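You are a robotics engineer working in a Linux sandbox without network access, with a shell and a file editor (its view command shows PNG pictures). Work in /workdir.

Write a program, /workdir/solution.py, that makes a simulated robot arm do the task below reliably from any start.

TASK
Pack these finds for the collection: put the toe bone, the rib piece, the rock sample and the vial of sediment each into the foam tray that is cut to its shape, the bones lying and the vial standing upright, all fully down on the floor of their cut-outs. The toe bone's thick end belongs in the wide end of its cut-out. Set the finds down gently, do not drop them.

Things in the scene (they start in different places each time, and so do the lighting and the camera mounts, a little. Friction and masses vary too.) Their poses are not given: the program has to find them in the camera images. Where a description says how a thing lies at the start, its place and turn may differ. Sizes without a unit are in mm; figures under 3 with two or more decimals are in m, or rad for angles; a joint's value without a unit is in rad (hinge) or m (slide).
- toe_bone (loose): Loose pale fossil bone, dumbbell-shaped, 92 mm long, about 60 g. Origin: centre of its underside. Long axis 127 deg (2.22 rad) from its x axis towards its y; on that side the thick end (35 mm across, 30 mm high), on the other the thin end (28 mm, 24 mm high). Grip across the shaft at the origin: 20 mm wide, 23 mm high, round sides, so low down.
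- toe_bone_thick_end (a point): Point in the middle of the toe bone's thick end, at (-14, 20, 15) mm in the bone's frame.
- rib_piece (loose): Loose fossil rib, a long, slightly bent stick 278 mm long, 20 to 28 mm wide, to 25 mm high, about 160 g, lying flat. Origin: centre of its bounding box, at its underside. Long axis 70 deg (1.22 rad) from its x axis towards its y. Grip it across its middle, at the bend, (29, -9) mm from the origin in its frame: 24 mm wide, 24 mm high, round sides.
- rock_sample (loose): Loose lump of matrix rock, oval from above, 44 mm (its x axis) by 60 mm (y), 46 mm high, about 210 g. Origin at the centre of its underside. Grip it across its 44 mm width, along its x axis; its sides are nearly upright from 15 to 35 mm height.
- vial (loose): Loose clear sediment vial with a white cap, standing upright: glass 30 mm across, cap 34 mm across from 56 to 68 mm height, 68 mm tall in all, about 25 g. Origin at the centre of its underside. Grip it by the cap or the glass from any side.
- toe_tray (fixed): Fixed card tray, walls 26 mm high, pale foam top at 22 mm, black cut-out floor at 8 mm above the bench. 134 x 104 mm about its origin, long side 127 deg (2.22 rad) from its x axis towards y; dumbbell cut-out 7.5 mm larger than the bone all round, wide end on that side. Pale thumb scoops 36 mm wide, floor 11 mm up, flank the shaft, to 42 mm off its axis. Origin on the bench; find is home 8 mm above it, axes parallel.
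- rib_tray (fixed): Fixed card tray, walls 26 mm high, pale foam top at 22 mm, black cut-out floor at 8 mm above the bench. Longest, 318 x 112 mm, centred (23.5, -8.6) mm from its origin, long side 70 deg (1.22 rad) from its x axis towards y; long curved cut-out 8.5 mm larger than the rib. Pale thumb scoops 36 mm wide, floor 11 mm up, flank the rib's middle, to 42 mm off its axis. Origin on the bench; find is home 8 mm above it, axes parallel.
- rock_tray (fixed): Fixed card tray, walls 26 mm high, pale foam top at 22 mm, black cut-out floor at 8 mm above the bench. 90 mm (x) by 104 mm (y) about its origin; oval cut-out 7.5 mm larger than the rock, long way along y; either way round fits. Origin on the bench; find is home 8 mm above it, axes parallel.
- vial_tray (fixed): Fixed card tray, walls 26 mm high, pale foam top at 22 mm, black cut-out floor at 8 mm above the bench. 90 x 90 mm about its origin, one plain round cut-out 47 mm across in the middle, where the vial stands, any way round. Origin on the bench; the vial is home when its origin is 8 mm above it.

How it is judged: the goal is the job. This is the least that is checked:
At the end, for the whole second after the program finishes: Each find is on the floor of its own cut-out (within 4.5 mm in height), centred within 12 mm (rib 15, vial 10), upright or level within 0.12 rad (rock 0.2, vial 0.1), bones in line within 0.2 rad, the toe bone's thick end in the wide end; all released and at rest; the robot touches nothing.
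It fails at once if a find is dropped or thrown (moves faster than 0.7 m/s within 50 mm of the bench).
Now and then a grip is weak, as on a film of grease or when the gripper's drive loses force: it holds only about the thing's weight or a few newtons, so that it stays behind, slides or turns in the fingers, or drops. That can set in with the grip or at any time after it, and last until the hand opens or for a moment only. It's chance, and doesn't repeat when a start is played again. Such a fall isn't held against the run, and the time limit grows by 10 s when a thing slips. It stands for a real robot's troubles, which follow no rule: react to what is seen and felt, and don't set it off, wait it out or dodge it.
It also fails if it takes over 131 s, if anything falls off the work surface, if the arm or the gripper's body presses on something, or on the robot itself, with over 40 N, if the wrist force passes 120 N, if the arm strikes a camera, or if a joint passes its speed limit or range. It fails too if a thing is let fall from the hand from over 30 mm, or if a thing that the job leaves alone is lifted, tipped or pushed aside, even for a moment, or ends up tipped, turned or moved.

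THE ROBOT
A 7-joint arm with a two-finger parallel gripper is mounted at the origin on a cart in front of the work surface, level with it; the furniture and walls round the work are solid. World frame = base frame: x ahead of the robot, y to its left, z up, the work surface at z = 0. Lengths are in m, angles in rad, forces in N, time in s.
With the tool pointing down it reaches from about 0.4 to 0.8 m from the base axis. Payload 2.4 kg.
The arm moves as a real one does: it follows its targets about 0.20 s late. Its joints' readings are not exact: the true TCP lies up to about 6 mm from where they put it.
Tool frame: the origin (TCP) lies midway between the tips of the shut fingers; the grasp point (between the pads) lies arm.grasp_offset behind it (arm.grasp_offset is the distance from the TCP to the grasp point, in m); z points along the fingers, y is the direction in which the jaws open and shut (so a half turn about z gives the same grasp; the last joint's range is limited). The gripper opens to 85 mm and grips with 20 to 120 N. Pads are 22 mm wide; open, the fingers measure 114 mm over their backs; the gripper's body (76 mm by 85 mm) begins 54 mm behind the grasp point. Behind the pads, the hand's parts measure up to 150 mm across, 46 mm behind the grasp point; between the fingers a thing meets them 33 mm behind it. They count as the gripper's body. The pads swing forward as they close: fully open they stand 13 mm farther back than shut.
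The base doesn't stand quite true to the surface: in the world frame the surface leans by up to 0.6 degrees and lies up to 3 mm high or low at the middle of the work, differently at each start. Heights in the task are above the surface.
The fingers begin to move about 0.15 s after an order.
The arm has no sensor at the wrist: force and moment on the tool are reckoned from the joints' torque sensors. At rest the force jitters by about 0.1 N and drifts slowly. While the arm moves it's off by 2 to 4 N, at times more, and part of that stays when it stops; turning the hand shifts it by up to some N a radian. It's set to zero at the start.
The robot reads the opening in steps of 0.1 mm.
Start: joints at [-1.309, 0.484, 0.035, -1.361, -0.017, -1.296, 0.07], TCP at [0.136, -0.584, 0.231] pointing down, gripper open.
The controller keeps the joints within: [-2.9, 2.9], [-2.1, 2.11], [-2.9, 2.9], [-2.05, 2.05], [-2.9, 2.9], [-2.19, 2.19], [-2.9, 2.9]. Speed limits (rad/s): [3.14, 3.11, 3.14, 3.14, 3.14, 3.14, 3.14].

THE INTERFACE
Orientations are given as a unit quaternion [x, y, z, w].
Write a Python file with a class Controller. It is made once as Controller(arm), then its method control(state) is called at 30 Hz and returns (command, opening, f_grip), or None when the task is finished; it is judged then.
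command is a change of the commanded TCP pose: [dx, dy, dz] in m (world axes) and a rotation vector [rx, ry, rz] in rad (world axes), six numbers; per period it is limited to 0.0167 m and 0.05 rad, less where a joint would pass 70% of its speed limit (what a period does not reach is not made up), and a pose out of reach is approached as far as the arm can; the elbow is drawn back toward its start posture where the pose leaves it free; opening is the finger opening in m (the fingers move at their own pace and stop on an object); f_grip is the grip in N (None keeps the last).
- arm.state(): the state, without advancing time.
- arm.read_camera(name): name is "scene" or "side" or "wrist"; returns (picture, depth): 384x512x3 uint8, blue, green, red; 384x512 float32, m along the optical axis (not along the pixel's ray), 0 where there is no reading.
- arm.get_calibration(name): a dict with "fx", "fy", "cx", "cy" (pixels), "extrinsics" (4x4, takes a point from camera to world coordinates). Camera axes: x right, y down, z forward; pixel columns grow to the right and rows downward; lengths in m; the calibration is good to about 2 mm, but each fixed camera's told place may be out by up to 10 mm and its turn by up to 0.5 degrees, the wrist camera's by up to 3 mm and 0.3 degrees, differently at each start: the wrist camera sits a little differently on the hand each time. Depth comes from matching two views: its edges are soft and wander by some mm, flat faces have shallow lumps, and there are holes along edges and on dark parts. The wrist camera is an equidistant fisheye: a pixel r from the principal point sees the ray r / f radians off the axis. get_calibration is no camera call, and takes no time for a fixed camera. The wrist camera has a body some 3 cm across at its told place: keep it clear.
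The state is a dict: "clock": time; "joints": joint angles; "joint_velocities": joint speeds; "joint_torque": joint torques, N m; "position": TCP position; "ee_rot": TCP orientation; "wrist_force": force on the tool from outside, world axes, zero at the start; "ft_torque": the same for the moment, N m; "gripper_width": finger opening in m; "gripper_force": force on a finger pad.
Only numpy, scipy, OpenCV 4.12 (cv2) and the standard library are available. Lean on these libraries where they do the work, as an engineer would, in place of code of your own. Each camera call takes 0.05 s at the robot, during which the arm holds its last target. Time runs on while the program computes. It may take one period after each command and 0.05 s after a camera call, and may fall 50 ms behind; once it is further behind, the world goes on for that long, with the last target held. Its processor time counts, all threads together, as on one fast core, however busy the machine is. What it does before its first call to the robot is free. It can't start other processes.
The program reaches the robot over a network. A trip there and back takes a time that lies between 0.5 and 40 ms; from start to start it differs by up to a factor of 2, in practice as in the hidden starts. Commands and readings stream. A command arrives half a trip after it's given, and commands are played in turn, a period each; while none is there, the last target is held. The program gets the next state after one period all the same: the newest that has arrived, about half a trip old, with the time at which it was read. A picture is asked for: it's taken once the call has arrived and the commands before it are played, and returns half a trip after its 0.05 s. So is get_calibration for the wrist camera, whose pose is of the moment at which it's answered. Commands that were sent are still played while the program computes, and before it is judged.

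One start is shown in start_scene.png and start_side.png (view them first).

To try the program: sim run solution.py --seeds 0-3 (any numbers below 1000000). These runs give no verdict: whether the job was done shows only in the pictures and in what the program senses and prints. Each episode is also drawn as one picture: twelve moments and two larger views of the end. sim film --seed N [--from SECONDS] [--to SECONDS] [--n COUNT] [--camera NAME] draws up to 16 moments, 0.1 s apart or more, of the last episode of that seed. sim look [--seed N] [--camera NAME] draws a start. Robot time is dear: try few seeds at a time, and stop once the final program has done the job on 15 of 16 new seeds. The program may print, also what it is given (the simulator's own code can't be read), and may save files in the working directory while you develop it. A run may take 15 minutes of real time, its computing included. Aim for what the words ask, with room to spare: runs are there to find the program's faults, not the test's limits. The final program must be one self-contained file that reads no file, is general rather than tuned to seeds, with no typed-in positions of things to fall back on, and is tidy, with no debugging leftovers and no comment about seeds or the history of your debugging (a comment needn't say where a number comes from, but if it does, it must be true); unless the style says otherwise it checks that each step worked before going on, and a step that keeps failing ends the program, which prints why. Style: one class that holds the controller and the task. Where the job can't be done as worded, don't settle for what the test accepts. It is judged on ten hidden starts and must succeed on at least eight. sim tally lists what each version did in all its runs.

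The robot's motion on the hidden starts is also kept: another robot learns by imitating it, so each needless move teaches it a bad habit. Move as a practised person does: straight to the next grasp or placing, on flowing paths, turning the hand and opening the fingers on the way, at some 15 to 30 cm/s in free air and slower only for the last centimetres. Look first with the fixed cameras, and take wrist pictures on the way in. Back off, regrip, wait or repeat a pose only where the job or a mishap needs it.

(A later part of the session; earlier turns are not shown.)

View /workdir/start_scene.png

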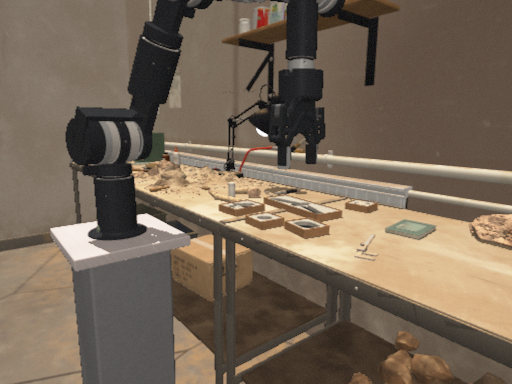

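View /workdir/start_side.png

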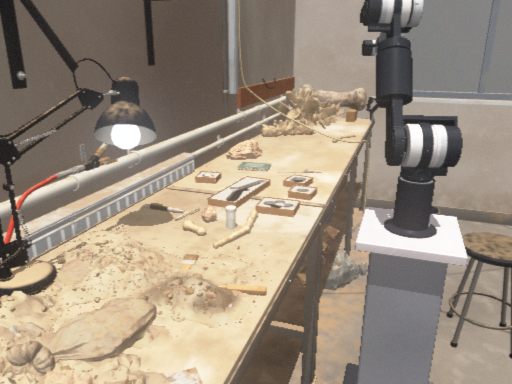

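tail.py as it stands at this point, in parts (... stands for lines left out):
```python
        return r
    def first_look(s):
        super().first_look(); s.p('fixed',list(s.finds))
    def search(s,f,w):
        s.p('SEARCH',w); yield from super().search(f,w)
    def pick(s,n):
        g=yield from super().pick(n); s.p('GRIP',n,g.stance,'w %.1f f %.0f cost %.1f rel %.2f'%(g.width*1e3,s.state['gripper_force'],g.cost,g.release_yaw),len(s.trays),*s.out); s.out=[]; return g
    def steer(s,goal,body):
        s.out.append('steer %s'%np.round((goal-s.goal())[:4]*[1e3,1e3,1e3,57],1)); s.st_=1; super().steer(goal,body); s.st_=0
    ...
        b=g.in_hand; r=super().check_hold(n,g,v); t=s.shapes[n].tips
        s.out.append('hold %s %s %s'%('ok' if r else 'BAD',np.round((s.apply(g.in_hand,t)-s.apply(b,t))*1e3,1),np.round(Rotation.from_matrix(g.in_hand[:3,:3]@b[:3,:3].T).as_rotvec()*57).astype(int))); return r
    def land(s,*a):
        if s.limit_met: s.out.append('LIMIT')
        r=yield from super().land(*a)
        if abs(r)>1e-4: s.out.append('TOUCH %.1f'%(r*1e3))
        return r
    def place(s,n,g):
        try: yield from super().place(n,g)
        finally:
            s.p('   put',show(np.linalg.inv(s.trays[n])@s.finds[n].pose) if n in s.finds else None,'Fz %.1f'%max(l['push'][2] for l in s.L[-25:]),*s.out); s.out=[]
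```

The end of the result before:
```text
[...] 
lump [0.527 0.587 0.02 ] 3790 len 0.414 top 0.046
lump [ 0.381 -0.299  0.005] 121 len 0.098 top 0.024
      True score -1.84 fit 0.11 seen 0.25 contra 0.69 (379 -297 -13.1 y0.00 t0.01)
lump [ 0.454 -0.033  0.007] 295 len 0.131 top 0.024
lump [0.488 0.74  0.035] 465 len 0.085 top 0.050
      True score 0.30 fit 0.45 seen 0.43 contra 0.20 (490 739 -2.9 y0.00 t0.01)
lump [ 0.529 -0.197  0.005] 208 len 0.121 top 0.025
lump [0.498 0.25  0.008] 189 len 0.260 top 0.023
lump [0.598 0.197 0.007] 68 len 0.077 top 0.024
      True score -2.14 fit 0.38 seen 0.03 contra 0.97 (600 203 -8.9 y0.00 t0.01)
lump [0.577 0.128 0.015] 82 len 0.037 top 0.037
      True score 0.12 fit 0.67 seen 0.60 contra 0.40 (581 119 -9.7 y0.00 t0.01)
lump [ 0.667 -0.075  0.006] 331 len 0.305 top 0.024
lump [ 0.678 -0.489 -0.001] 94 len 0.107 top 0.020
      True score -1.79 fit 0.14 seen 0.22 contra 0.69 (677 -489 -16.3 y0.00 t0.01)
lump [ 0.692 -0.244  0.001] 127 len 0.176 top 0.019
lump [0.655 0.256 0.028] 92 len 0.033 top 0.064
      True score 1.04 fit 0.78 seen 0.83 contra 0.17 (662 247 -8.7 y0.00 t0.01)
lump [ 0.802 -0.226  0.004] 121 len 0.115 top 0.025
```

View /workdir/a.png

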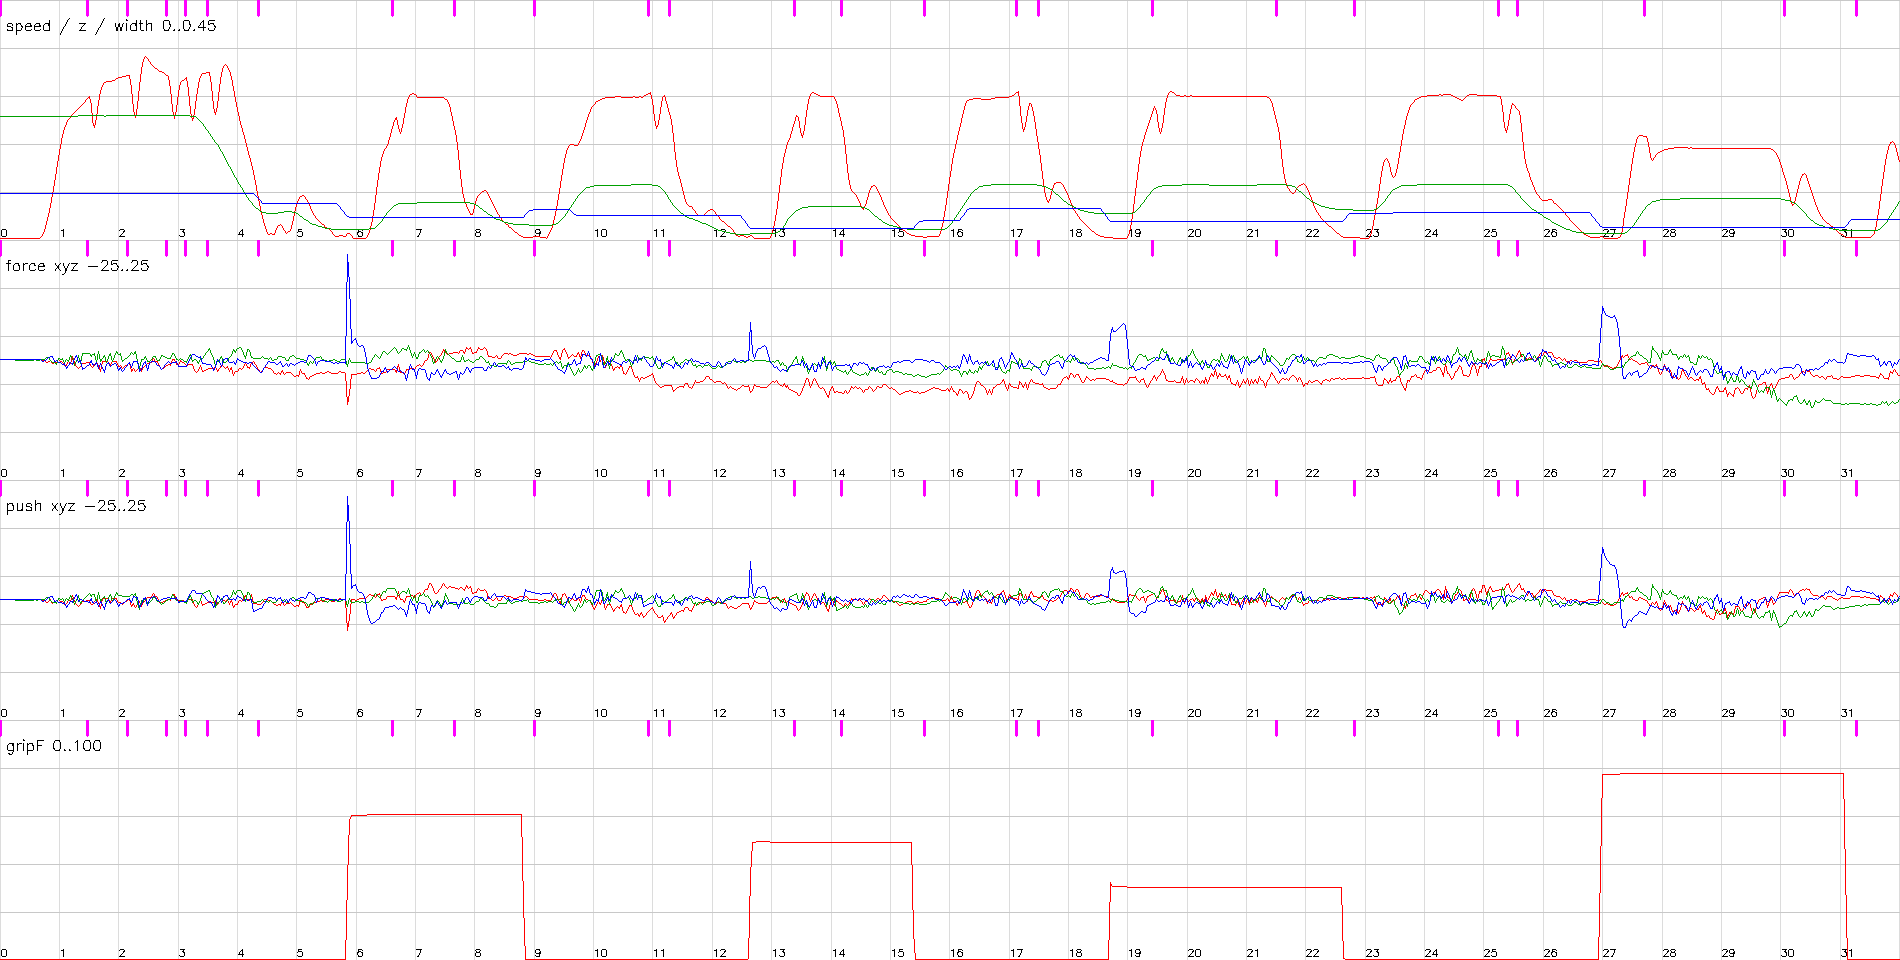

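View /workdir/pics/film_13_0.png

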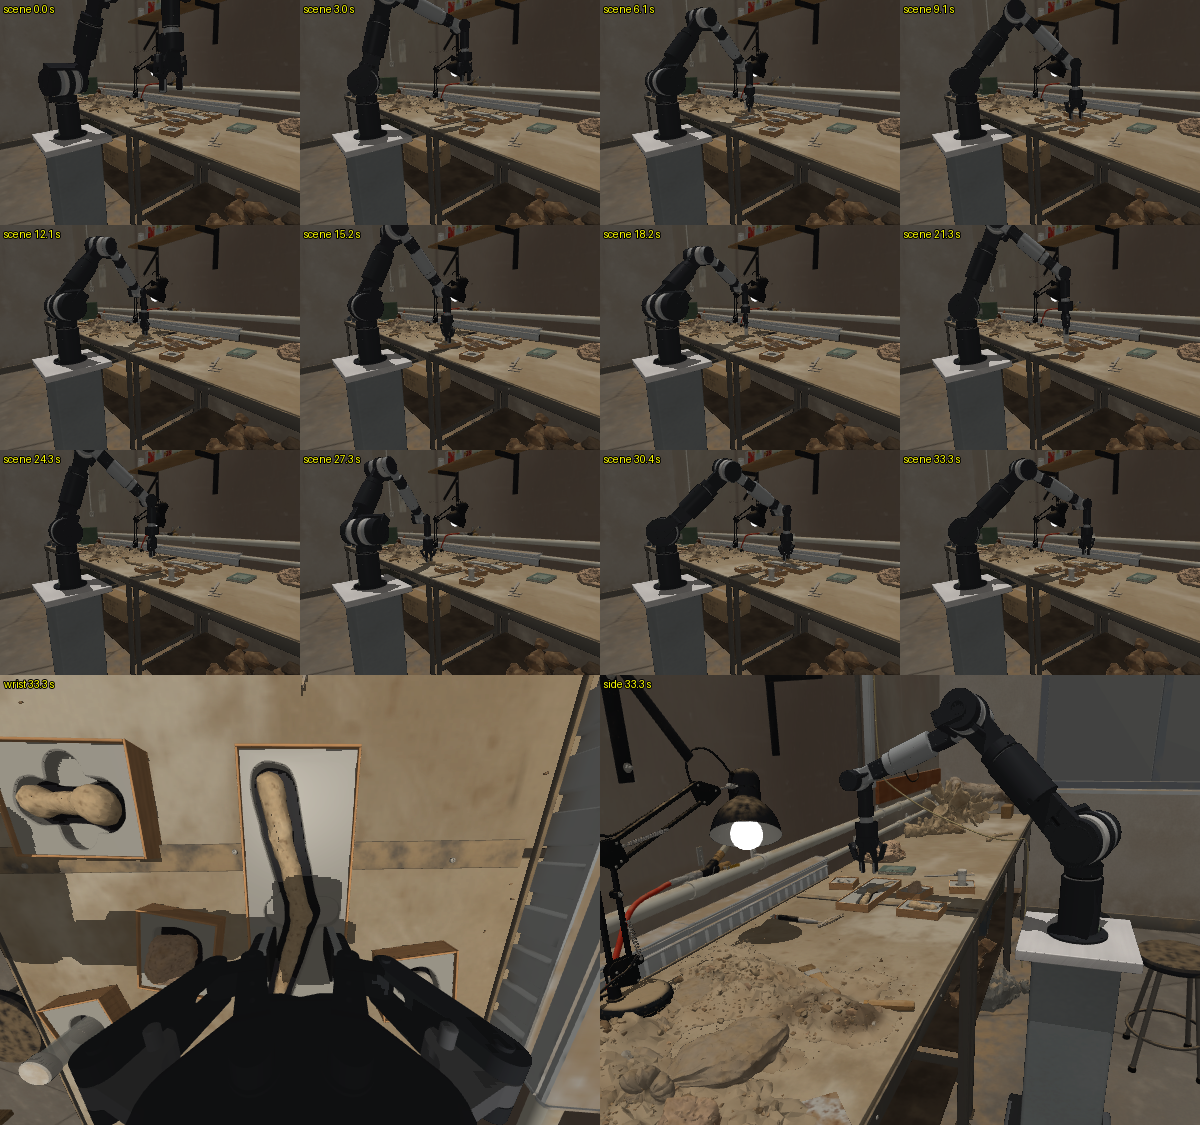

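```bash
cd /workdir; cat > ed.py <<'E'
import re
s=open('solution.py').read()
def rep(a,b):
    global s
    assert s.count(a)==1,(s.count(a),a); s=s.replace(a,b)
def method(name,new):
    global s
    m=re.search(r'(    @staticmethod\n)?    def %s\(.*?\n\n(?=    (def |@|# ---))'%name,s,re.S); assert m,name
    s=s[:m.start()]+(new.strip('\n')+'\n\n' if new else '')+s[m.end():]
def save(): open('solution.py','w').write(s)
E
cat > e1.py <<'E'
from ed import *
rep("width=34, force=30","width=33, force=30");rep("width=43,","width=41,");rep("width=21,","width=20,");rep("width=25,","width=23,")
rep("0.27, 0.20, 1.3","0.245, 0.18, 1.3");rep("MAX_STEP, MAX_TURN = 0.016, 0.049  ","MAX_STEP, MAX_TURN = 0.0165, 0.049 ")
rep("HEADROOM = 0.018 ","HEADROOM = 0.024 ");rep("6.0, 22.0","6.0, 25.0")
rep("SHOULDER_HEIGHT, HAND_LENGTH = 0.268, 0.314\n","SHOULDER_HEIGHT, UPPER_ARM, FOREARM, HAND_LENGTH = 0.268, 0.440, 0.407, 0.314\nJOINT_RANGE = np.array([2.9, 2.1, 2.9, 2.05, 2.9, 2.19, 2.9])\n")
rep("        self.lean, self.limit_met = 0.0, False\n","""        self.sent_log = deque(maxlen=20)    # (clock, pose commanded)
        self.shortfall = np.zeros(6)        # commanded motion that was lost at joint limits
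        self.limit_clock = -np.inf          # when a joint was last at a limit
        self.lean = 0.0
""")
rep("        self.first_seen = {} ","        self.doubted = set()                # packed finds that a mishap may have disturbed\n        self.first_seen = {} ")
method('run','''
    def run(self):
        self.first_look()
        tries = Counter()
        try:
            while len(self.packed) < len(FINDS):
                name = self.next_find()
                tries[name] += 1
                if tries[name] > MAX_TRIES:
                    raise LookupError(f"the {name} is not in its tray after {MAX_TRIES} tries")
                try:
                    yield from self.pack(name)
                except RuntimeError as trouble:
                    print(f"{self.state['clock']:.1f} s, {name}: {trouble}.")
                    yield from self.take_stock(name)
        except LookupError as reason:
            print(f"Giving up: {reason}.")
            return
        yield from self.rise(max(0.0, 0.09 - self.stance[2]))
        print("All four finds are seated in their trays.")

    def pack(self, name):
        """One try at a find. Raises RuntimeError if it has to be looked for afresh."""
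        if name not in self.finds:
            yield from self.search(lambda: name in self.finds, name)
        if name not in self.packed:
            grasp = yield from self.pick(name)
            if (yield from self.lift(name, grasp)):
                yield from self.place(name, grasp)
            yield from self.release(name, grasp)
        while len(self.packed) == len(FINDS) and self.doubted:
            yield from self.inspect(self.finds[self.doubted.pop()].pose[:2, 3], 0.13)
''')
method('pick','''
    def pick(self, name):
        """Goes to a find, looking on the way, and grips it. Returns the grasp."""
        find, grasp = self.finds[name], self.choose_grasp(name)
        surveying = len(self.trays) < len(FINDS)
        unsure = surveying or find.rough or len(self.finds) < len(FINDS)
        way = np.linalg.norm(grasp.stance[:2] - self.stance[:2])
        self.travel(grasp.stance, self.hand_points(grasp.opening),
                    cruise=min(way, 0.15 if unsure else 0.10), radius=0.5 if surveying else 0.44)
        clear = min(self.stance[2] + 0.035, self.path[:, 2].max() - 0.005)
        yield from self.advance(lambda: self.stance[2] > clear)
        if not surveying:
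            self.opening = grasp.opening

        early_marks = np.arange(0.25, self.distance_left() - 0.12, 0.15)[::-1] if unsure else []
        for mark in (*early_marks, 0.11):
            yield from self.advance(lambda: self.distance_left() < mark)
            yield from self.study((yield from self.look()))
            if self.finds[name] is not find:
                find, grasp = self.finds[name], self.choose_grasp(name, grasp)
                self.steer(grasp.stance, self.hand_points(grasp.opening))
        if name not in self.trays:
            yield from self.search(lambda: name in self.trays, f"tray for the {name}")
            return (yield from self.pick(name))
        self.opening = grasp.opening

        yield from self.advance(lambda: self.height_left() < 0.06 and self.distance_left() < 0.025)
        view = yield from self.look()
        if not self.track(name, view):
            raise RuntimeError("it could not be made out from close by")
        self.first_seen.setdefault(name, find.pose)
        self.steer(self.stance_of(find.pose @ grasp.hold, grasp.stance[3]),
                   self.hand_points(grasp.opening))
        self.job = self.survey(view)
        if (yield from self.land(2 * TOUCH_FORCE)) > 0.005:
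            raise RuntimeError("the fingers met something on the way down")

        self.opening, self.force, self.job = 0.0, self.shapes[name].force, None
        yield from self.await_fingers()
        grasp.width = self.state["gripper_width"]
        if abs(grasp.width - grasp.span) > 0.010:
            raise RuntimeError(f"the fingers closed to {grasp.width / MM:.0f} mm")
        grasp.in_hand = np.linalg.inv(self.tool_pose()) @ find.pose
        tips = self.shapes[name].tips
        grasp.in_hand[1, 3] += (self.apply(np.linalg.inv(grasp.hold), tips)
                                - self.apply(grasp.in_hand, tips))[1]   # the jaws centre it
        self.erase(name)
        return grasp

    def lift(self, name, grasp):
        """Sets off with a find. Returns False, with the find put back, if the grip is poor."""
        if self.state["gripper_force"] < 0.4 * self.force:
            print(f"{self.state['clock']:.1f} s, {name}: the grip is weak.")
            return False
        start, held = self.stance.copy(), grasp.in_hand
        self.travel(self.release_stance(name, grasp), self.load_points(name, grasp),
                    cruise=start[2] + 0.045)
        yield from self.advance(lambda: self.state["position"][2] > start[2] + 0.02, grasp)
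        seen = self.measure_hold(name, grasp, (yield from self.look()))
        slide, slipped = self.slip(name, held, grasp.in_hand)
        if seen and not slipped:
            return True
        print(f"{self.state['clock']:.1f} s, {name}: it is slipping in the fingers.")
        start[2] += slide if seen else 0.035
        self.travel(start, self.load_points(name, grasp))
        if (yield from self.land(TOUCH_FORCE, grasp)) < MM and not seen:
            yield from self.feel_down(0.035, grasp)
        grasp.direct = False
        return False
''')
method('place','''
    def place(self, name, grasp):
        """Carries a find on to where it belongs, lines it up by sight and sets it down."""
        yield from self.advance(
            lambda: self.height_left() < 0.06 and self.distance_left() < 0.02, grasp)
        for retries_left in (1, 0):
            view, held = (yield from self.look()), grasp.in_hand
            seen = self.measure_hold(name, grasp, view)
            if not seen or self.slip(name, held, grasp.in_hand)[1]:
                self.doubted |= self.packed
            if grasp.direct:
                pose, share = self.fit_tray(name, view, self.trays[name])
                if share > 0.7:
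                    self.trays[name] = pose
            allowance = 0.0 if seen else 0.025
            self.steer(self.release_stance(name, grasp) + allowance * UP,
                       self.load_points(name, grasp))
            short = yield from self.land(TOUCH_FORCE, grasp)
            if short < MM and not seen:
                yield from self.feel_down(allowance, grasp)
            if short < 0.005 or not retries_left:
                return
            yield from self.rise(0.025, grasp)

    def release(self, name, grasp):
        """Lets go of a find and sees how it lies."""
        yield from self.let_go()
        pose = self.tool_pose() @ grasp.in_hand
        rests = [(self.on_bench(pose, self.bench, FLOOR), False) if grasp.direct else
                 (self.on_bench(pose, self.bench), True), (pose, False)]
        view = yield from self.look()
        for rest, flat in rests:
            self.finds[name] = SimpleNamespace(pose=rest, flat=flat, rough=False)
            if self.track(name, view):
                break
        else:
            raise RuntimeError("it moved when it was let go")
        self.record(view)
        if self.is_seated(name):
            self.packed.add(name)
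        elif grasp.direct:
            raise RuntimeError("it does not sit properly in its cut-out")
''')
method('take_stock','''
    def take_stock(self, name):
        """After a mishap: lets go, backs off, and sees where everything is now."""
        site = self.finds[name].pose[:2, 3] if name in self.finds else self.state["position"][:2]
        self.doubted |= self.packed
        self.job = None
        if self.opening < self.state["gripper_width"] - 0.01 and self.state["gripper_force"] > 1:
            yield from self.let_go()
        for height in (0.13, 0.24):
            yield from self.inspect(site, height, forget=name)
            if name in self.finds:
                return

    def inspect(self, site, height, forget=None):
        """Brings the camera over a place on the bench and studies what is there."""
        bearing = np.arctan2(site[1], site[0])
        yaw = np.clip(self.stance[3], bearing - 2.4, bearing + 2.4)
        spot = site - 0.045 * np.array([np.cos(yaw), np.sin(yaw)])
        spot *= np.clip(np.hypot(*spot), 0.44, 0.8 - 0.8 * height) / np.hypot(*spot)
        self.travel(np.array([*spot, height, yaw, 0, 0]), self.hand_points(0.085))
        yield from self.advance(lambda: self.stance[2] > 0.085, guard=False)
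        self.opening = 0.085
        yield from self.advance(guard=False)
        yield from self.await_fingers()
        if forget in self.finds:
            self.erase(forget)
        yield from self.study((yield from self.look()), tumbled=bool(self.first_seen))
''')
method('search','''
    def search(self, found, what):
        """Looks over the reachable bench, from near to far, until found() holds."""
        here = np.arctan2(self.stance[1], self.stance[0])
        for bearing in sorted((-0.6, 0.0, 0.6), key=lambda b: abs(b - here)):
            for radius in (0.5, 0.65):
                yield from self.inspect(radius * np.array([np.cos(bearing), np.sin(bearing)]), 0.24)
                if found():
                    return
        raise LookupError(f"the {what} is nowhere to be seen")
''')
method('holds','''
    def holds(self, name):
        """Ways to hold a find: (tool pose in its frame, jaw span, whether it suits the tray)."""
        shape, upright = self.shapes[name], self.finds[name].pose[2, 2] > 0.95
        turns = np.linspace(0, 2 * np.pi, max(2, shape.ways_round), endpoint=False)
        pitches = [0.0] if upright or shape.ways_round == 1 else np.linspace(-1.6, 1.6, 9)
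        if name == "vial" and not upright:
            across = self.finds[name].pose[2, :2]
            turns = np.arctan2(across[1], across[0]) + np.array([0, np.pi])
        sites = [(shape.tips, turn, shape.width, True) for turn in turns]
        if name == "rock":
            sites += [(shape.tips, turn + np.pi / 2, 0.056, False) for turn in turns]
        if name == "rib":
            for a, b in ((1, 2), (4, 5)):
                along = shape.balls[a] - shape.balls[b]
                tips = np.append((shape.balls[a, :2] + shape.balls[b, :2]) / 2, shape.tips[2])
                sites += [(tips, turn + np.arctan2(along[1], along[0]), 0.020, False)
                          for turn in turns]
        for tips, turn, span, direct in sites:
            for pitch in pitches:
                yield (self.pose_of([*tips, turn, 0, 0]) @ self.rigid([0, pitch, 0], [0, 0, -0.009])
                       @ self.rigid(shift=[0, 0, 0.006 if pitch else 0.009])), span, direct

    def endings(self, name):
        """Where a find may be set down: (pose, whether that is in its tray's frame, cost).

        A find that cannot go straight to its tray is first put back where it lay at the start,
        upright if possible, or else turned so that it can be righted next time.
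        """
        pose = self.finds[name].pose
        spot = self.first_seen.get(name, pose)
        spins = np.linspace(0, 2 * np.pi, self.shapes[name].ways_round, endpoint=False)
        endings = [(self.rigid([0, 0, spin]), True, 0) for spin in spins]
        endings += [(spot @ self.rigid([0, 0, spin]), False, 12)
                    for spin in ([0] if name == "rib" else np.arange(8) * np.pi / 4)]
        if pose[2, 2] < 0.7:
            centre = self.shapes[name].centre
            for side in (-np.pi / 2, np.pi / 2):
                spin = np.arctan2(spot[1, 3], spot[0, 3]) + side - np.arctan2(pose[1, 2], pose[0, 2])
                lying = self.rigid([0, 0, spin]) @ pose
                lying[:3, 3] += spot[:3, 3] - self.apply(lying, centre)
                lying[2, 3] += spot[2, 3] - self.apply(lying, self.shapes[name].skin)[:, 2].min()
                endings.append((lying, False, 26))
        return endings
''')
method('choose_grasp','''
    def choose_grasp(self, name, earlier=None):
        """Picks the hold, and the way to set it down, that is clear and needs least turning."""
        ground, options = self.obstacles(0.003, without=name), []
        for hold, span, direct in self.holds(name):
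            pose = self.finds[name].pose @ hold
            if pose[2, 2] > -0.4:
                continue
            openings = [min(0.085, span + extra) for extra in (0.026, 0.012)]
            clashes = [self.clash(pose, width, ground) for width in openings]
            for stance in self.stances_for(pose):
                cost = min(clashes) + self.strain(stance) + 0.6 * abs(stance[3] - self.stance[3])
                if earlier is not None:
                    cost += min(1.0, 2 * abs(stance[3] - earlier.stance[3]))
                options.append(SimpleNamespace(
                    cost=cost, stance=stance, hold=hold, span=span, direct=direct,
                    opening=openings[int(np.argmin(clashes))]))
        options.sort(key=lambda option: option.cost + 12 * (not option.direct))
        if options and name not in self.trays:
            return options[0]

        best, best_cost, endings = None, np.inf, self.endings(name)
        for option in options:
            for home, direct, extra in endings:
                if direct > option.direct or option.cost + extra > best_cost - 0.1:
                    continue
                pose = (self.trays[name] @ home if direct else home) @ option.hold
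                if pose[2, 2] > -0.3:
                    continue
                extra += self.clash(pose, option.span + 0.015, ground, 0.015 if direct else 0.0)
                for end in self.stances_for(pose):
                    cost = option.cost + extra + self.strain(end) + abs(end[3] - option.stance[3])
                    if cost < best_cost:
                        best_cost, best = cost, SimpleNamespace(**{
                            **vars(option), "home": home, "direct": direct, "release_yaw": end[3]})
        if best is None:
            raise LookupError(f"the {name} lies so that it cannot be gripped and turned upright")
        return best
''')
method('strain','''
    def strain(self, stance):
        """A cost for stances that tilt the hand far or bring joints near their limits."""
        pose = self.pose_of(stance)
        wrist = self.wrist_of(pose)
        span = np.linalg.norm(wrist)
        # The wrist's joint angles with the elbow straight above the line from shoulder to wrist.
        bend = np.arccos(np.clip((span**2 + FOREARM**2 - UPPER_ARM**2) / (2 * span * FOREARM), -1, 1))
        forearm = (self.rigid([0, 0, np.arctan2(wrist[1], wrist[0])])
                   @ self.rigid([0, np.arccos(wrist[2] / span) + bend, 0]))
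        hand = forearm[:3, :3].T @ pose[:3, :3]
        roll, flex = np.arctan2(hand[1, 2], hand[0, 2]), np.arccos(np.clip(hand[2, 2], -1, 1))
        twist = self.twist(stance)
        twist += (np.arctan2(-hand[2, 1], hand[2, 0]) + 0.09 - twist + np.pi) % (2 * np.pi) - np.pi
        return (15 * max(0, twist - 2.8) + 30 * max(0, -twist - 2.7) + 3 * stance[4:] @ stance[4:]
                + 60 * max(0, flex - 2.0, 0.45 - flex) + 30 * max(0, abs(roll) - 1.9)
                + 300 * max(0, 0.42 - span, span - 0.80))
''')
method('clash','''
    def clash(self, pose, opening, ground, leeway=0.0):
        """A cost for how far the hand at a pose would run into things below or overhead."""
        points = self.apply(pose, self.hand_points(opening))
        depth = np.max(ground[self.cells(points)] - self.height(points, self.bench)) - leeway
        upper = self.apply(pose, np.array([self.mount[:3, 3], [0, 0, -0.2], [0, 0, -HAND_LENGTH]]))
        room = self.overhead.query(np.vstack([upper, upper + [0, 0, 0.08]]),
                                   distance_upper_bound=0.1)[0] - [0.04, 0.06, 0.08] * 2
        return 2000 * max(0, depth) + 400 * max(0, -room.min())
''')
rep('''    def release_stance(self, name, grasp):''','''    def load_points(self, name, grasp):
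        """Points on the hand and on the find in it, in the tool frame."""
        return np.vstack([self.hand_points(grasp.width),
                          self.apply(grasp.in_hand, self.shapes[name].skin[::4])])

    def slip(self, name, before, after):
        """How far a find has slid toward the fingertips, and whether it has really slipped."""
        tips = self.shapes[name].tips
        slide = max(0.0, (self.apply(after, tips) - self.apply(before, tips))[2])
        swung = after[:3, 2] @ before[:3, 2] < np.cos(0.08 if name == "rib" else 0.25)
        return slide, slide > 0.004 or swung

    def release_stance(self, name, grasp):''')
rep('''        home = self.trays[name] if grasp.direct else self.first_seen[name]
        home = home @ self.rigid([0, 0, grasp.spin])
''','''        home = self.trays[name] @ grasp.home if grasp.direct else grasp.home
''')
rep('''        joints = np.abs(state["joints"])
        self.limit_met |= bool(joints[3] > 2.047 or joints[6] > 2.89 or joints[3] < 0.3)
''','''        joints = np.abs(state["joints"])
        if (np.any(joints > JOINT_RANGE - 0.005) or joints[3] < 0.3
                or np.abs(state["joint_velocities"]).max() > 1.9):
            self.limit_clock = state["clock"]
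''')
method('command','''
    def command(self):
        """The step from the commanded pose to the wanted stance."""
        pose = self.pose_of(self.stance)
        # Near the base the elbow cannot fold far enough, so the wrist leans outward a little.
        shortest = 0.446 + 0.083 * np.sin(self.state["joints"][2])
        needed = np.clip((shortest - np.linalg.norm(self.wrist_of(pose))) / HAND_LENGTH, 0, 0.3)
        self.lean += 0.3 * (needed - self.lean)
        lean = self.lean * np.array([-pose[1, 3], pose[0, 3], 0]) / np.hypot(*pose[:2, 3])
        self.gauge_shortfall()
        pose = self.moved(self.moved(pose, [0, 0, 0, *lean]), self.shortfall)
        step = self.between(self.sent, pose)
        step[:3] /= max(1, np.linalg.norm(step[:3]) / MAX_STEP)
        step[3:] /= max(1, np.linalg.norm(step[3:]) / MAX_TURN)
        self.sent = self.moved(self.sent, step)
        self.sent_log.append((self.state["clock"], self.sent))
        return step

    def gauge_shortfall(self):
        """After a joint was at a limit, learns how much of the commanded motion was lost."""
        clock = self.state["clock"]
        if clock - self.limit_clock < 4:
            tool = self.tool_pose()
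            gaps = np.array([self.between(tool, pose) - self.shortfall
                             for then, pose in self.sent_log if abs(clock - then - LAG) < 0.07])
            if len(gaps) and np.linalg.norm(self.push()) < TOUCH_FORCE:
                # Only what cannot be put down to the arm's lag counts.
                self.shortfall += 0.3 * np.clip(0, gaps.min(axis=0) - MM, gaps.max(axis=0) + MM)
''')
method('wrist_span','''
    @staticmethod
    def wrist_of(pose):
        """The wrist's place, from the shoulder, at a tool pose."""
        return pose[:3, 3] - HAND_LENGTH * pose[:3, 2] - [0, 0, SHOULDER_HEIGHT]
''')
a=s.index("        length = np.hypot(*change[:2])\n"); b=s.index("        # The lowest TCP height")
import ed; a=ed.s.index("        length = np.hypot(*change[:2])\n"); b=ed.s.index("        # The lowest TCP height")
rep(ed.s[a:b],'''        share = np.linspace(0, 1, 50)
        line = start + np.outer(share, change)

        # Bow outward where the straight line passes too near the base.
        arch, radii = 4 * share * (1 - share), np.hypot(line[:, 0], line[:, 1])
        wanted = np.minimum(radius, radii[0] + share * (radii[-1] - radii[0]))
        bow = max(0.0, np.max((wanted - radii) / np.maximum(arch, 0.5)))
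        line[:, :2] *= (1 + bow * arch / radii)[:, None]
        steps = np.diff(line, axis=0, prepend=line[:1])
        times = np.cumsum(np.maximum(np.linalg.norm(steps[:, :2], axis=1) / CRUISE_SPEED,
                                     np.linalg.norm(steps[:, 3:] * [1, 2, 2], axis=1) / TURN_SPEED))
        along = self.glide(times[-1], 0.5)
        across = np.column_stack([np.interp(along * times[-1], times, row) for row in line.T])

''')
method('steer','''
    def steer(self, goal, body):
        """Bends the rest of the path to a corrected goal, or plans anew if that is too far off."""
        change, low = goal - self.goal(), body[body[:, 2] > -0.02]
        shift = self.apply(self.pose_of(goal), low) - self.apply(self.pose_of(self.goal()), low)
        shift = np.linalg.norm(shift, axis=1).max()
        # The bend is complete before the hand gets down among things; a large one sooner.
        above = np.flatnonzero(self.path[:, 2] > goal[2] + (0.018 if shift < 0.008 else 0.03))
        ticks = above[-1] + 1 if len(above) else 0
        if ticks < 2 or shift > min(0.04, 0.003 * ticks) or np.abs(change[3:]).max() > 0.03 * ticks:
            self.travel(goal, body)
        else:
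            blend = np.sin(np.pi / 2 * np.minimum(1, np.arange(1, len(self.path) + 1) / ticks)) ** 2
            self.path = self.path + np.outer(blend, change)
''')
rep("        self.jobs = deque()                 #","        self.job = None                     #")
rep('''            if self.jobs and next(self.jobs[0], "done") == "done":
                self.jobs.popleft()
''','''            if self.job is not None and next(self.job, "done") == "done":
                self.job = None
''')
rep("yield from self.feel_down(0.08, grasp)","yield from self.feel_down(0.1, grasp)")
method('move_by','''
    def rise(self, height, grasp=None):
        self.set_path(self.stance + np.outer(height * self.glide(height / CLIMB_SPEED, 0.35), UP))
        yield from self.advance(grasp=grasp, guard=False)
''')
method('land','''
    def land(self, force, grasp=None):
        """Finishes a descent, stopping at a touch. Returns how far above its goal it ended."""
        goal = self.goal()
        yield from self.advance(lambda: self.height_left() < 0.02, grasp)
        yield from self.advance(lambda: self.push()[2] > force, grasp)
        if self.push()[2] > force:
            self.halt()
        return self.stance[2] - goal[2]
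''')
method('feel_down','''
    def feel_down(self, depth, grasp):
        """Lowers the hand slowly until it touches something."""
        self.set_path(self.stance - np.outer(depth * self.glide(depth / 0.02, 0.2), UP))
        yield from self.advance(lambda: self.push()[2] > TOUCH_FORCE, grasp, guard=False)
        if len(self.path):
            self.halt()
''')
method('halt','''
    def halt(self):
        """Stops where the arm is, taking back what it has not done yet."""
        here = self.stance_of(self.tool_pose(), self.stance[3])
        self.stance = np.concatenate([here[:4], self.stance[4:]])
        self.path, self.velocity = self.path[:0], np.zeros(6)
''')
method('pause','')
rep("self.stance + [0, 0, 0.0002, 0, 0, 0]","self.stance + 0.0002 * UP")
rep("PERIOD = 1 / 30\n","PERIOD = 1 / 30\nUP = np.eye(6)[2]                           # as a change of stance\n")
rep("def look(self, holding=False):","def look(self):")
rep('''        if not holding:
            self.record(view)
''','')
rep('''    def make_view(self''','''    def study(self, view, tumbled=False):
        """Surveys a view while the arm carries on along its path."""
        self.job = self.survey(view, tumbled)
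        yield from self.advance(lambda: self.job is None, wait=True, guard=len(self.path) > 0)

    def make_view(self''')
rep("        self.packed.discard(name)\n","        self.packed.discard(name)\n        self.doubted.discard(name)\n")
method('survey','''
    def survey(self, view, tumbled=False):
        """Looks in a view for the trays and finds not yet well known. Yields between fits.

        If things may have tumbled, known finds are checked too, and lost ones are looked for in
        any attitude among what is new since the relief map was made.
        """
        close = view.camera.fisheye
        if tumbled:
            for name, find in list(self.finds.items()):
                seen, contradicted = self.agreement(name, view, find.pose, 2)
                if contradicted > 0.25 and not find.rough:
                    self.erase(name)
                elif seen > 0.5:
                    self.doubted.discard(name)
        if close and (not tumbled or len(self.trays) < len(FINDS)):
            self.record(view)
            yield from self.spot_trays(view)
        wanted = [name for name in FINDS
                  if name not in self.finds or close and self.finds[name].rough]
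        lumps = self.lumps(view, tumbled) if wanted else []
        for name in wanted:
            found = yield from self.recognise(name, view, lumps, tumbled)
            if found is not None:
                self.finds[name] = found
                if self.is_seated(name):
                    self.packed.add(name)
        if tumbled and len(self.finds) == len(FINDS):
            self.record(view)
''')
rep('''            return
        self.record(view)
        sunken''','''            return
        sunken''')
method('recognise','''
    def recognise(self, name, view, lumps, tumbled):
        """The best match of a find's model among the lumps, if any is good. Yields between fits."""
        shape, close = self.shapes[name], view.camera.fisheye
        best, best_score = None, 1.3 if close else 0.9
        for flat in (True, False) if tumbled else (True,):
            if best_score > 1.6:
                break
            for lump in lumps:
                length = max(cv2.minAreaRect(lump[:, :2].astype(np.float32))[1])
                top = np.percentile(self.height(lump, view.bench), 98)
                if (not 0.5 * shape.size[0] < length < shape.size.max() + 0.03
                        or flat and abs(top - shape.size[2]) > 1.3 * view.tolerance):
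                    continue
                points = self.thin(lump, 200)
                for start in self.first_guesses(name, view, points, flat):
                    pose = self.fit_find(name, points, start, flat, view.tolerance)
                    gaps = self.gaps(name, pose, points) / view.tolerance
                    seen, contradicted = self.agreement(name, view, pose)
                    score = 2 * np.mean(np.exp(-2 * gaps ** 2)) - 3 * contradicted - 0.1 * (not flat)
                    sunk = self.height(self.apply(pose, shape.skin), view.bench).min() < -0.005
                    if seen > (0.4 if flat and close else 0.5) and score > best_score and not sunk:
                        best_score = score
                        best = SimpleNamespace(pose=pose, flat=flat, rough=not close)
                    if not flat:
                        yield
                yield
        if best is not None and best.rough:
            best.pose = self.on_bench(best.pose, self.bench)
        return best
''')
method('check_hold','''
    def measure_hold(self, name, grasp, view):
        """Measures how a find sits in the fingers. Returns whether it was seen there."""
        for slide in (0.0, 0.012):
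            for swing in (0.0, 0.25, -0.25, 0.5, -0.5):
                start = view.tool @ self.rigid([0, swing, 0], [0, 0, slide]) @ grasp.in_hand
                pose = self.refit(name, view, start, False, 0.5)
                if pose is not None:
                    grasp.in_hand = np.linalg.inv(view.tool) @ pose
                    return True
        return False
''')
rep('''    @staticmethod
    def apply(''','''    def moved(self, pose, change):
        """A pose shifted and turned in place by six numbers in world axes."""
        result = self.rigid(change[3:]) @ pose
        result[:3, 3] = pose[:3, 3] + change[:3]
        return result

    @staticmethod
    def between(start, end):
        """The change, as taken by moved(), from one pose to another."""
        turn = Rotation.from_matrix(end[:3, :3] @ start[:3, :3].T).as_rotvec()
        return np.concatenate([end[:3, 3] - start[:3, 3], turn])

    @staticmethod
    def apply(''')
rep("            if self.finds[name] is not find:\n","            if self.finds[name] is not find or surveying and mark == 0.11:\n")
save()
t=open('tail.py').read()
t=t.replace("check_hold","measure_hold").replace("if s.limit_met: s.out.append('LIMIT')","if np.any(s.shortfall): s.out.append('SHORT %s'%(s.shortfall*1e3))")
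t=t.replace("def place(s,n,g):\n        try: yield from super().place(n,g)","def release(s,n,g):\n        try: yield from super().release(n,g)")
t=t.replace("    def search(s,f,w):","""    def inspect(s,*a,**k):
        yield from super().inspect(*a,**k); s.p('INSPECT',a,{n:show(f.pose) for n,f in s.finds.items()},s.packed,*s.out); s.out=[]
    def search(s,f,w):""").replace("len(s.trays),*s.out","len(s.trays),'' if g.direct else 'INDIRECT',*s.out")
open('tail.py','w').write(t)
E
python3 e1.py && OPENBLAS_NUM_THREADS=1 python3 off.py | cut -c1-220 | grep -v ' T {' && python3 -c "
from rp import *
L,V=pickle.load(open('d/r_151013850.pkl','rb'))
for t in (7.5,12.1):
  v=at('d/r_151013850.pkl',t); deque(c.survey(v,True)); print({n:show(f.pose) for n,f in c.finds.items()})
at('d/r_151013850.pkl',4.6)
for n in c.finds:
  t=time.process_time(); g=c.choose_grasp(n); print(n,g.stance,g.cost,g.release_yaw,g.direct,time.process_time()-t)
for xy in ((.45,.15),(.6,.2)):
 for a in np.arange(8)*np.pi/4:
  c.relief[:]=0; c.finds={'vial':NS(pose=c.rigid([0,0,a],[*xy,.016])@c.rigid([0,1.55,0]),flat=False,rough=False)}; c.first_seen['vial']=c.rigid(shift=[.55,.3,0])
  t=time.process_time(); g=c.choose_grasp('vial'); g.in_hand=np.linalg.inv(g.hold); e=c.release_stance('vial',g); print(g.stance,round(g.cost,1),e,round(c.strain(e),1),g.direct,round(time.process_time()-t,2))
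"
```

```text
seed 0 first 0.51 [ 1.977 -0.53   0.934] {'vial': '(662 247 0.0 y0.00 t0.00)', 'rock': '(585 109 0.0 y-1.41 t0.00)', 'toe bone': '(598 186 0.0 y-0.24 t0.00)', 'rib': '(493 231 0.0 y-1.65 t0.00)'}
   [22 19 15  5 19  9 14 13  6 20  7  7  7] {} 
   [17 24 22 10 21 19 12 12 21 22 40 37 69] {'vial': '(657 237 2.7 y0.00 t0.01)', 'rock': '(586 98 2.1 y-0.98 t0.01)', 'toe bone': '(599 176 2.7 y-0.26 t0.01)', 'rib': '(494 224 4.1 y-1.67 t0.01)'} 
   [27 29  8 10 12 12 20] {'vial': '(657 237 2.7 y0.00 t0.01)', 'rock': '(586 98 2.1 y-0.98 t0.01)', 'toe bone': '(599 176 2.7 y-0.26 t0.01)', 'rib': '(494 224 4.1 y-1.67 t0.01)'} 
seed 1 first 0.32 [ 1.894  2.484 -0.259] {'vial': '(539 238 0.0 y-0.00 t0.00)', 'rock': '(620 352 0.0 y0.08 t0.00)', 'rib': '(328 264 0.0 y-1.61 t0.00)'}
   [19 21 18 12  6 14  9 21  8] {} 
   [19 19 20  7 18 21 35 48] {'vial': '(534 241 -2.3 y0.00 t0.02)', 'rib': '(331 274 1.3 y-1.58 t0.02)', 'toe bone': '(602 78 -3.5 y-1.41 t0.02)'} 
   [17 56] {'vial': '(534 241 -2.3 y0.00 t0.02)', 'rock': '(617 352 -4.1 y0.20 t0.02)', 'rib': '(331 274 1.3 y-1.58 t0.02)', 'toe bone': '(602 78 -3.5 y-1.41 t0.02)'} 
seed 2 first 0.30 [ 3.005  0.038 -1.204] {'vial': '(586 328 0.0 y-0.00 t0.00)', 'rock': '(535 116 0.0 y1.74 t0.00)', 'toe bone': '(651 271 0.0 y1.38 t0.00)', 'rib': '(534 250 0.0 y2.66 t0.00)'}
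   [16 22 18  6 14 12  5 18  6 18  6  7 15 45] {} 
   [17 19 19 13  6 18 26 33 49] {'vial': '(575 312 -2.1 y0.00 t0.01)', 'rock': '(525 102 -2.7 y1.78 t0.01)', 'toe bone': '(640 256 -2.8 y1.32 t0.01)', 'rib': '(521 235 -2.1 y2.64 t0.01)'} 
   [16 19  5  2  6] {'vial': '(575 312 -2.1 y0.00 t0.01)', 'rock': '(525 102 -2.7 y1.78 t0.01)', 'toe bone': '(640 256 -2.8 y1.32 t0.01)', 'rib': '(521 235 -2.1 y2.64 t0.01)'} 
seed 3 first 0.38 [0.574 0.294 0.582] {'vial': '(579 85 0.0 y0.00 t0.00)', 'rock': '(577 326 0.0 y1.30 t0.00)', 'toe bone': '(585 206 0.0 y1.25 t0.00)', 'rib': '(466 221 0.0 y1.57 t0.00)'}
   [20 18 20  8 15 15  5 14  6 13  7 13  7] {} 
   [18 20 20 12  8 12 19 25 25 45] {'vial': '(573 85 -3.7 y-0.00 t0.00)', 'rock': '(571 323 -2.7 y1.48 t0.00)', 'toe bone': '(578 202 -3.2 y1.23 t0.00)', 'rib': '(465 218 -3.2 y1.59 t0.00)'} 
   [15] {'vial': '(573 85 -3.7 y-0.00 t0.00)', 'rock': '(571 323 -2.7 y1.48 t0.00)', 'toe bone': '(578 202 -3.2 y1.23 t0.00)', 'rib': '(465 218 -3.2 y1.59 t0.00)'} 
{'rock': '(524 102 -2.3 y1.73 t0.01)', 'toe bone': '(638 256 -2.4 y1.33 t0.01)', 'rib': '(521 235 -1.6 y2.65 t0.01)', 'vial': '(571 309 -1.7 y0.00 t0.01)'}
{'rock': '(524 102 -2.3 y1.73 t0.01)', 'toe bone': '(638 256 -2.4 y1.33 t0.01)', 'rib': '(521 235 -1.6 y2.65 t0.01)'}
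vial [ 0.574  0.311  0.042 -1.309  0.002  0.007] 0.0018032322148256532 -1.2118314507507992 True 0.08170668299999972
rock [ 0.524  0.102  0.013 -1.414  0.005  0.008] 0.06474382320595305 -1.3466292748675803 True 0.018169047999999854
toe bone [ 0.638  0.255  0.004 -1.813  0.003  0.008] 0.30443494058492226 -3.1625078365316655 True 0.017221814000000002
rib [ 0.522  0.24   0.005 -0.496  0.003  0.008] 0.4865787872015875 -1.724941193897468 True 0.028096928000000077
[ 0.499  0.15   0.013  0.    -0.     0.75 ] 2.5 [ 0.43  -0.047  0.054  1.14   0.736 -0.325] 1.9 True 0.09
[ 0.485  0.185  0.013  0.785 -0.53   0.53 ] 2.9 [ 0.43  -0.047  0.054  1.14   0.736 -0.325] 1.9 True 0.11
[ 0.45   0.199  0.013 -1.571 -0.75  -0.   ] 1.8 [ 0.428 -0.046  0.054 -1.476  0.805  0.084] 2.0 True 0.05
[ 0.415  0.185  0.013 -0.785 -0.53  -0.53 ] 2.0 [ 0.425 -0.048  0.054 -0.687  0.516  0.626] 2.0 True 0.06
[0.397 0.15  0.011 0.    0.    0.05 ] 0.8 [ 0.541  0.316  0.011 -1.071  0.044  0.024] 0.0 False 0.01
[ 0.412  0.112  0.011 -2.356 -0.035  0.035] 0.6 [ 0.559  0.284  0.011 -1.071 -0.044 -0.024] 0.0 False 0.02
[ 0.45   0.101  0.013 -1.571  0.75   0.   ] 1.8 [ 0.429 -0.055  0.054 -1.471 -0.788 -0.071] 1.9 True 0.05
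[ 0.485  0.115  0.013 -0.785  0.53   0.53 ] 2.0 [ 0.429 -0.055  0.054 -1.471 -0.788 -0.071] 1.9 True 0.07
[ 0.651  0.2    0.011  0.    -0.     0.35 ] 14.2 [ 0.429 -0.045  0.056  1.4    1.192 -0.194] 4.4 True 0.05
[ 0.636  0.236  0.011  0.785 -0.247  0.247] 22.1 [ 0.429 -0.045  0.056  1.4    1.192 -0.194] 4.4 True 0.04
[ 0.6    0.249  0.013 -1.571 -0.75  -0.   ] 1.8 [ 0.428 -0.046  0.054 -1.476  0.805  0.084] 2.0 True 0.06
[ 0.565  0.235  0.013 -0.785 -0.53  -0.53 ] 2.0 [ 0.425 -0.048  0.054 -0.687  0.516  0.626] 2.0 True 0.06
[ 0.549  0.2    0.011 -0.     0.    -0.35 ] 7.6 [ 0.423 -0.053  0.056  0.366 -0.418  1.129] 4.3 True 0.04
[ 0.565  0.165  0.013 -2.356  0.53  -0.53 ] 5.6 [ 0.425 -0.054  0.054 -2.254 -0.611  0.514] 1.9 True 0.05
[ 0.6    0.151  0.013 -1.571  0.75   0.   ] 1.8 [ 0.429 -0.055  0.054 -1.471 -0.788 -0.071] 1.9 True 0.06
[ 0.635  0.165  0.013 -0.785  0.53   0.53 ] 2.0 [ 0.429 -0.055  0.054 -1.471 -0.788 -0.071] 1.9 True 0.05
```

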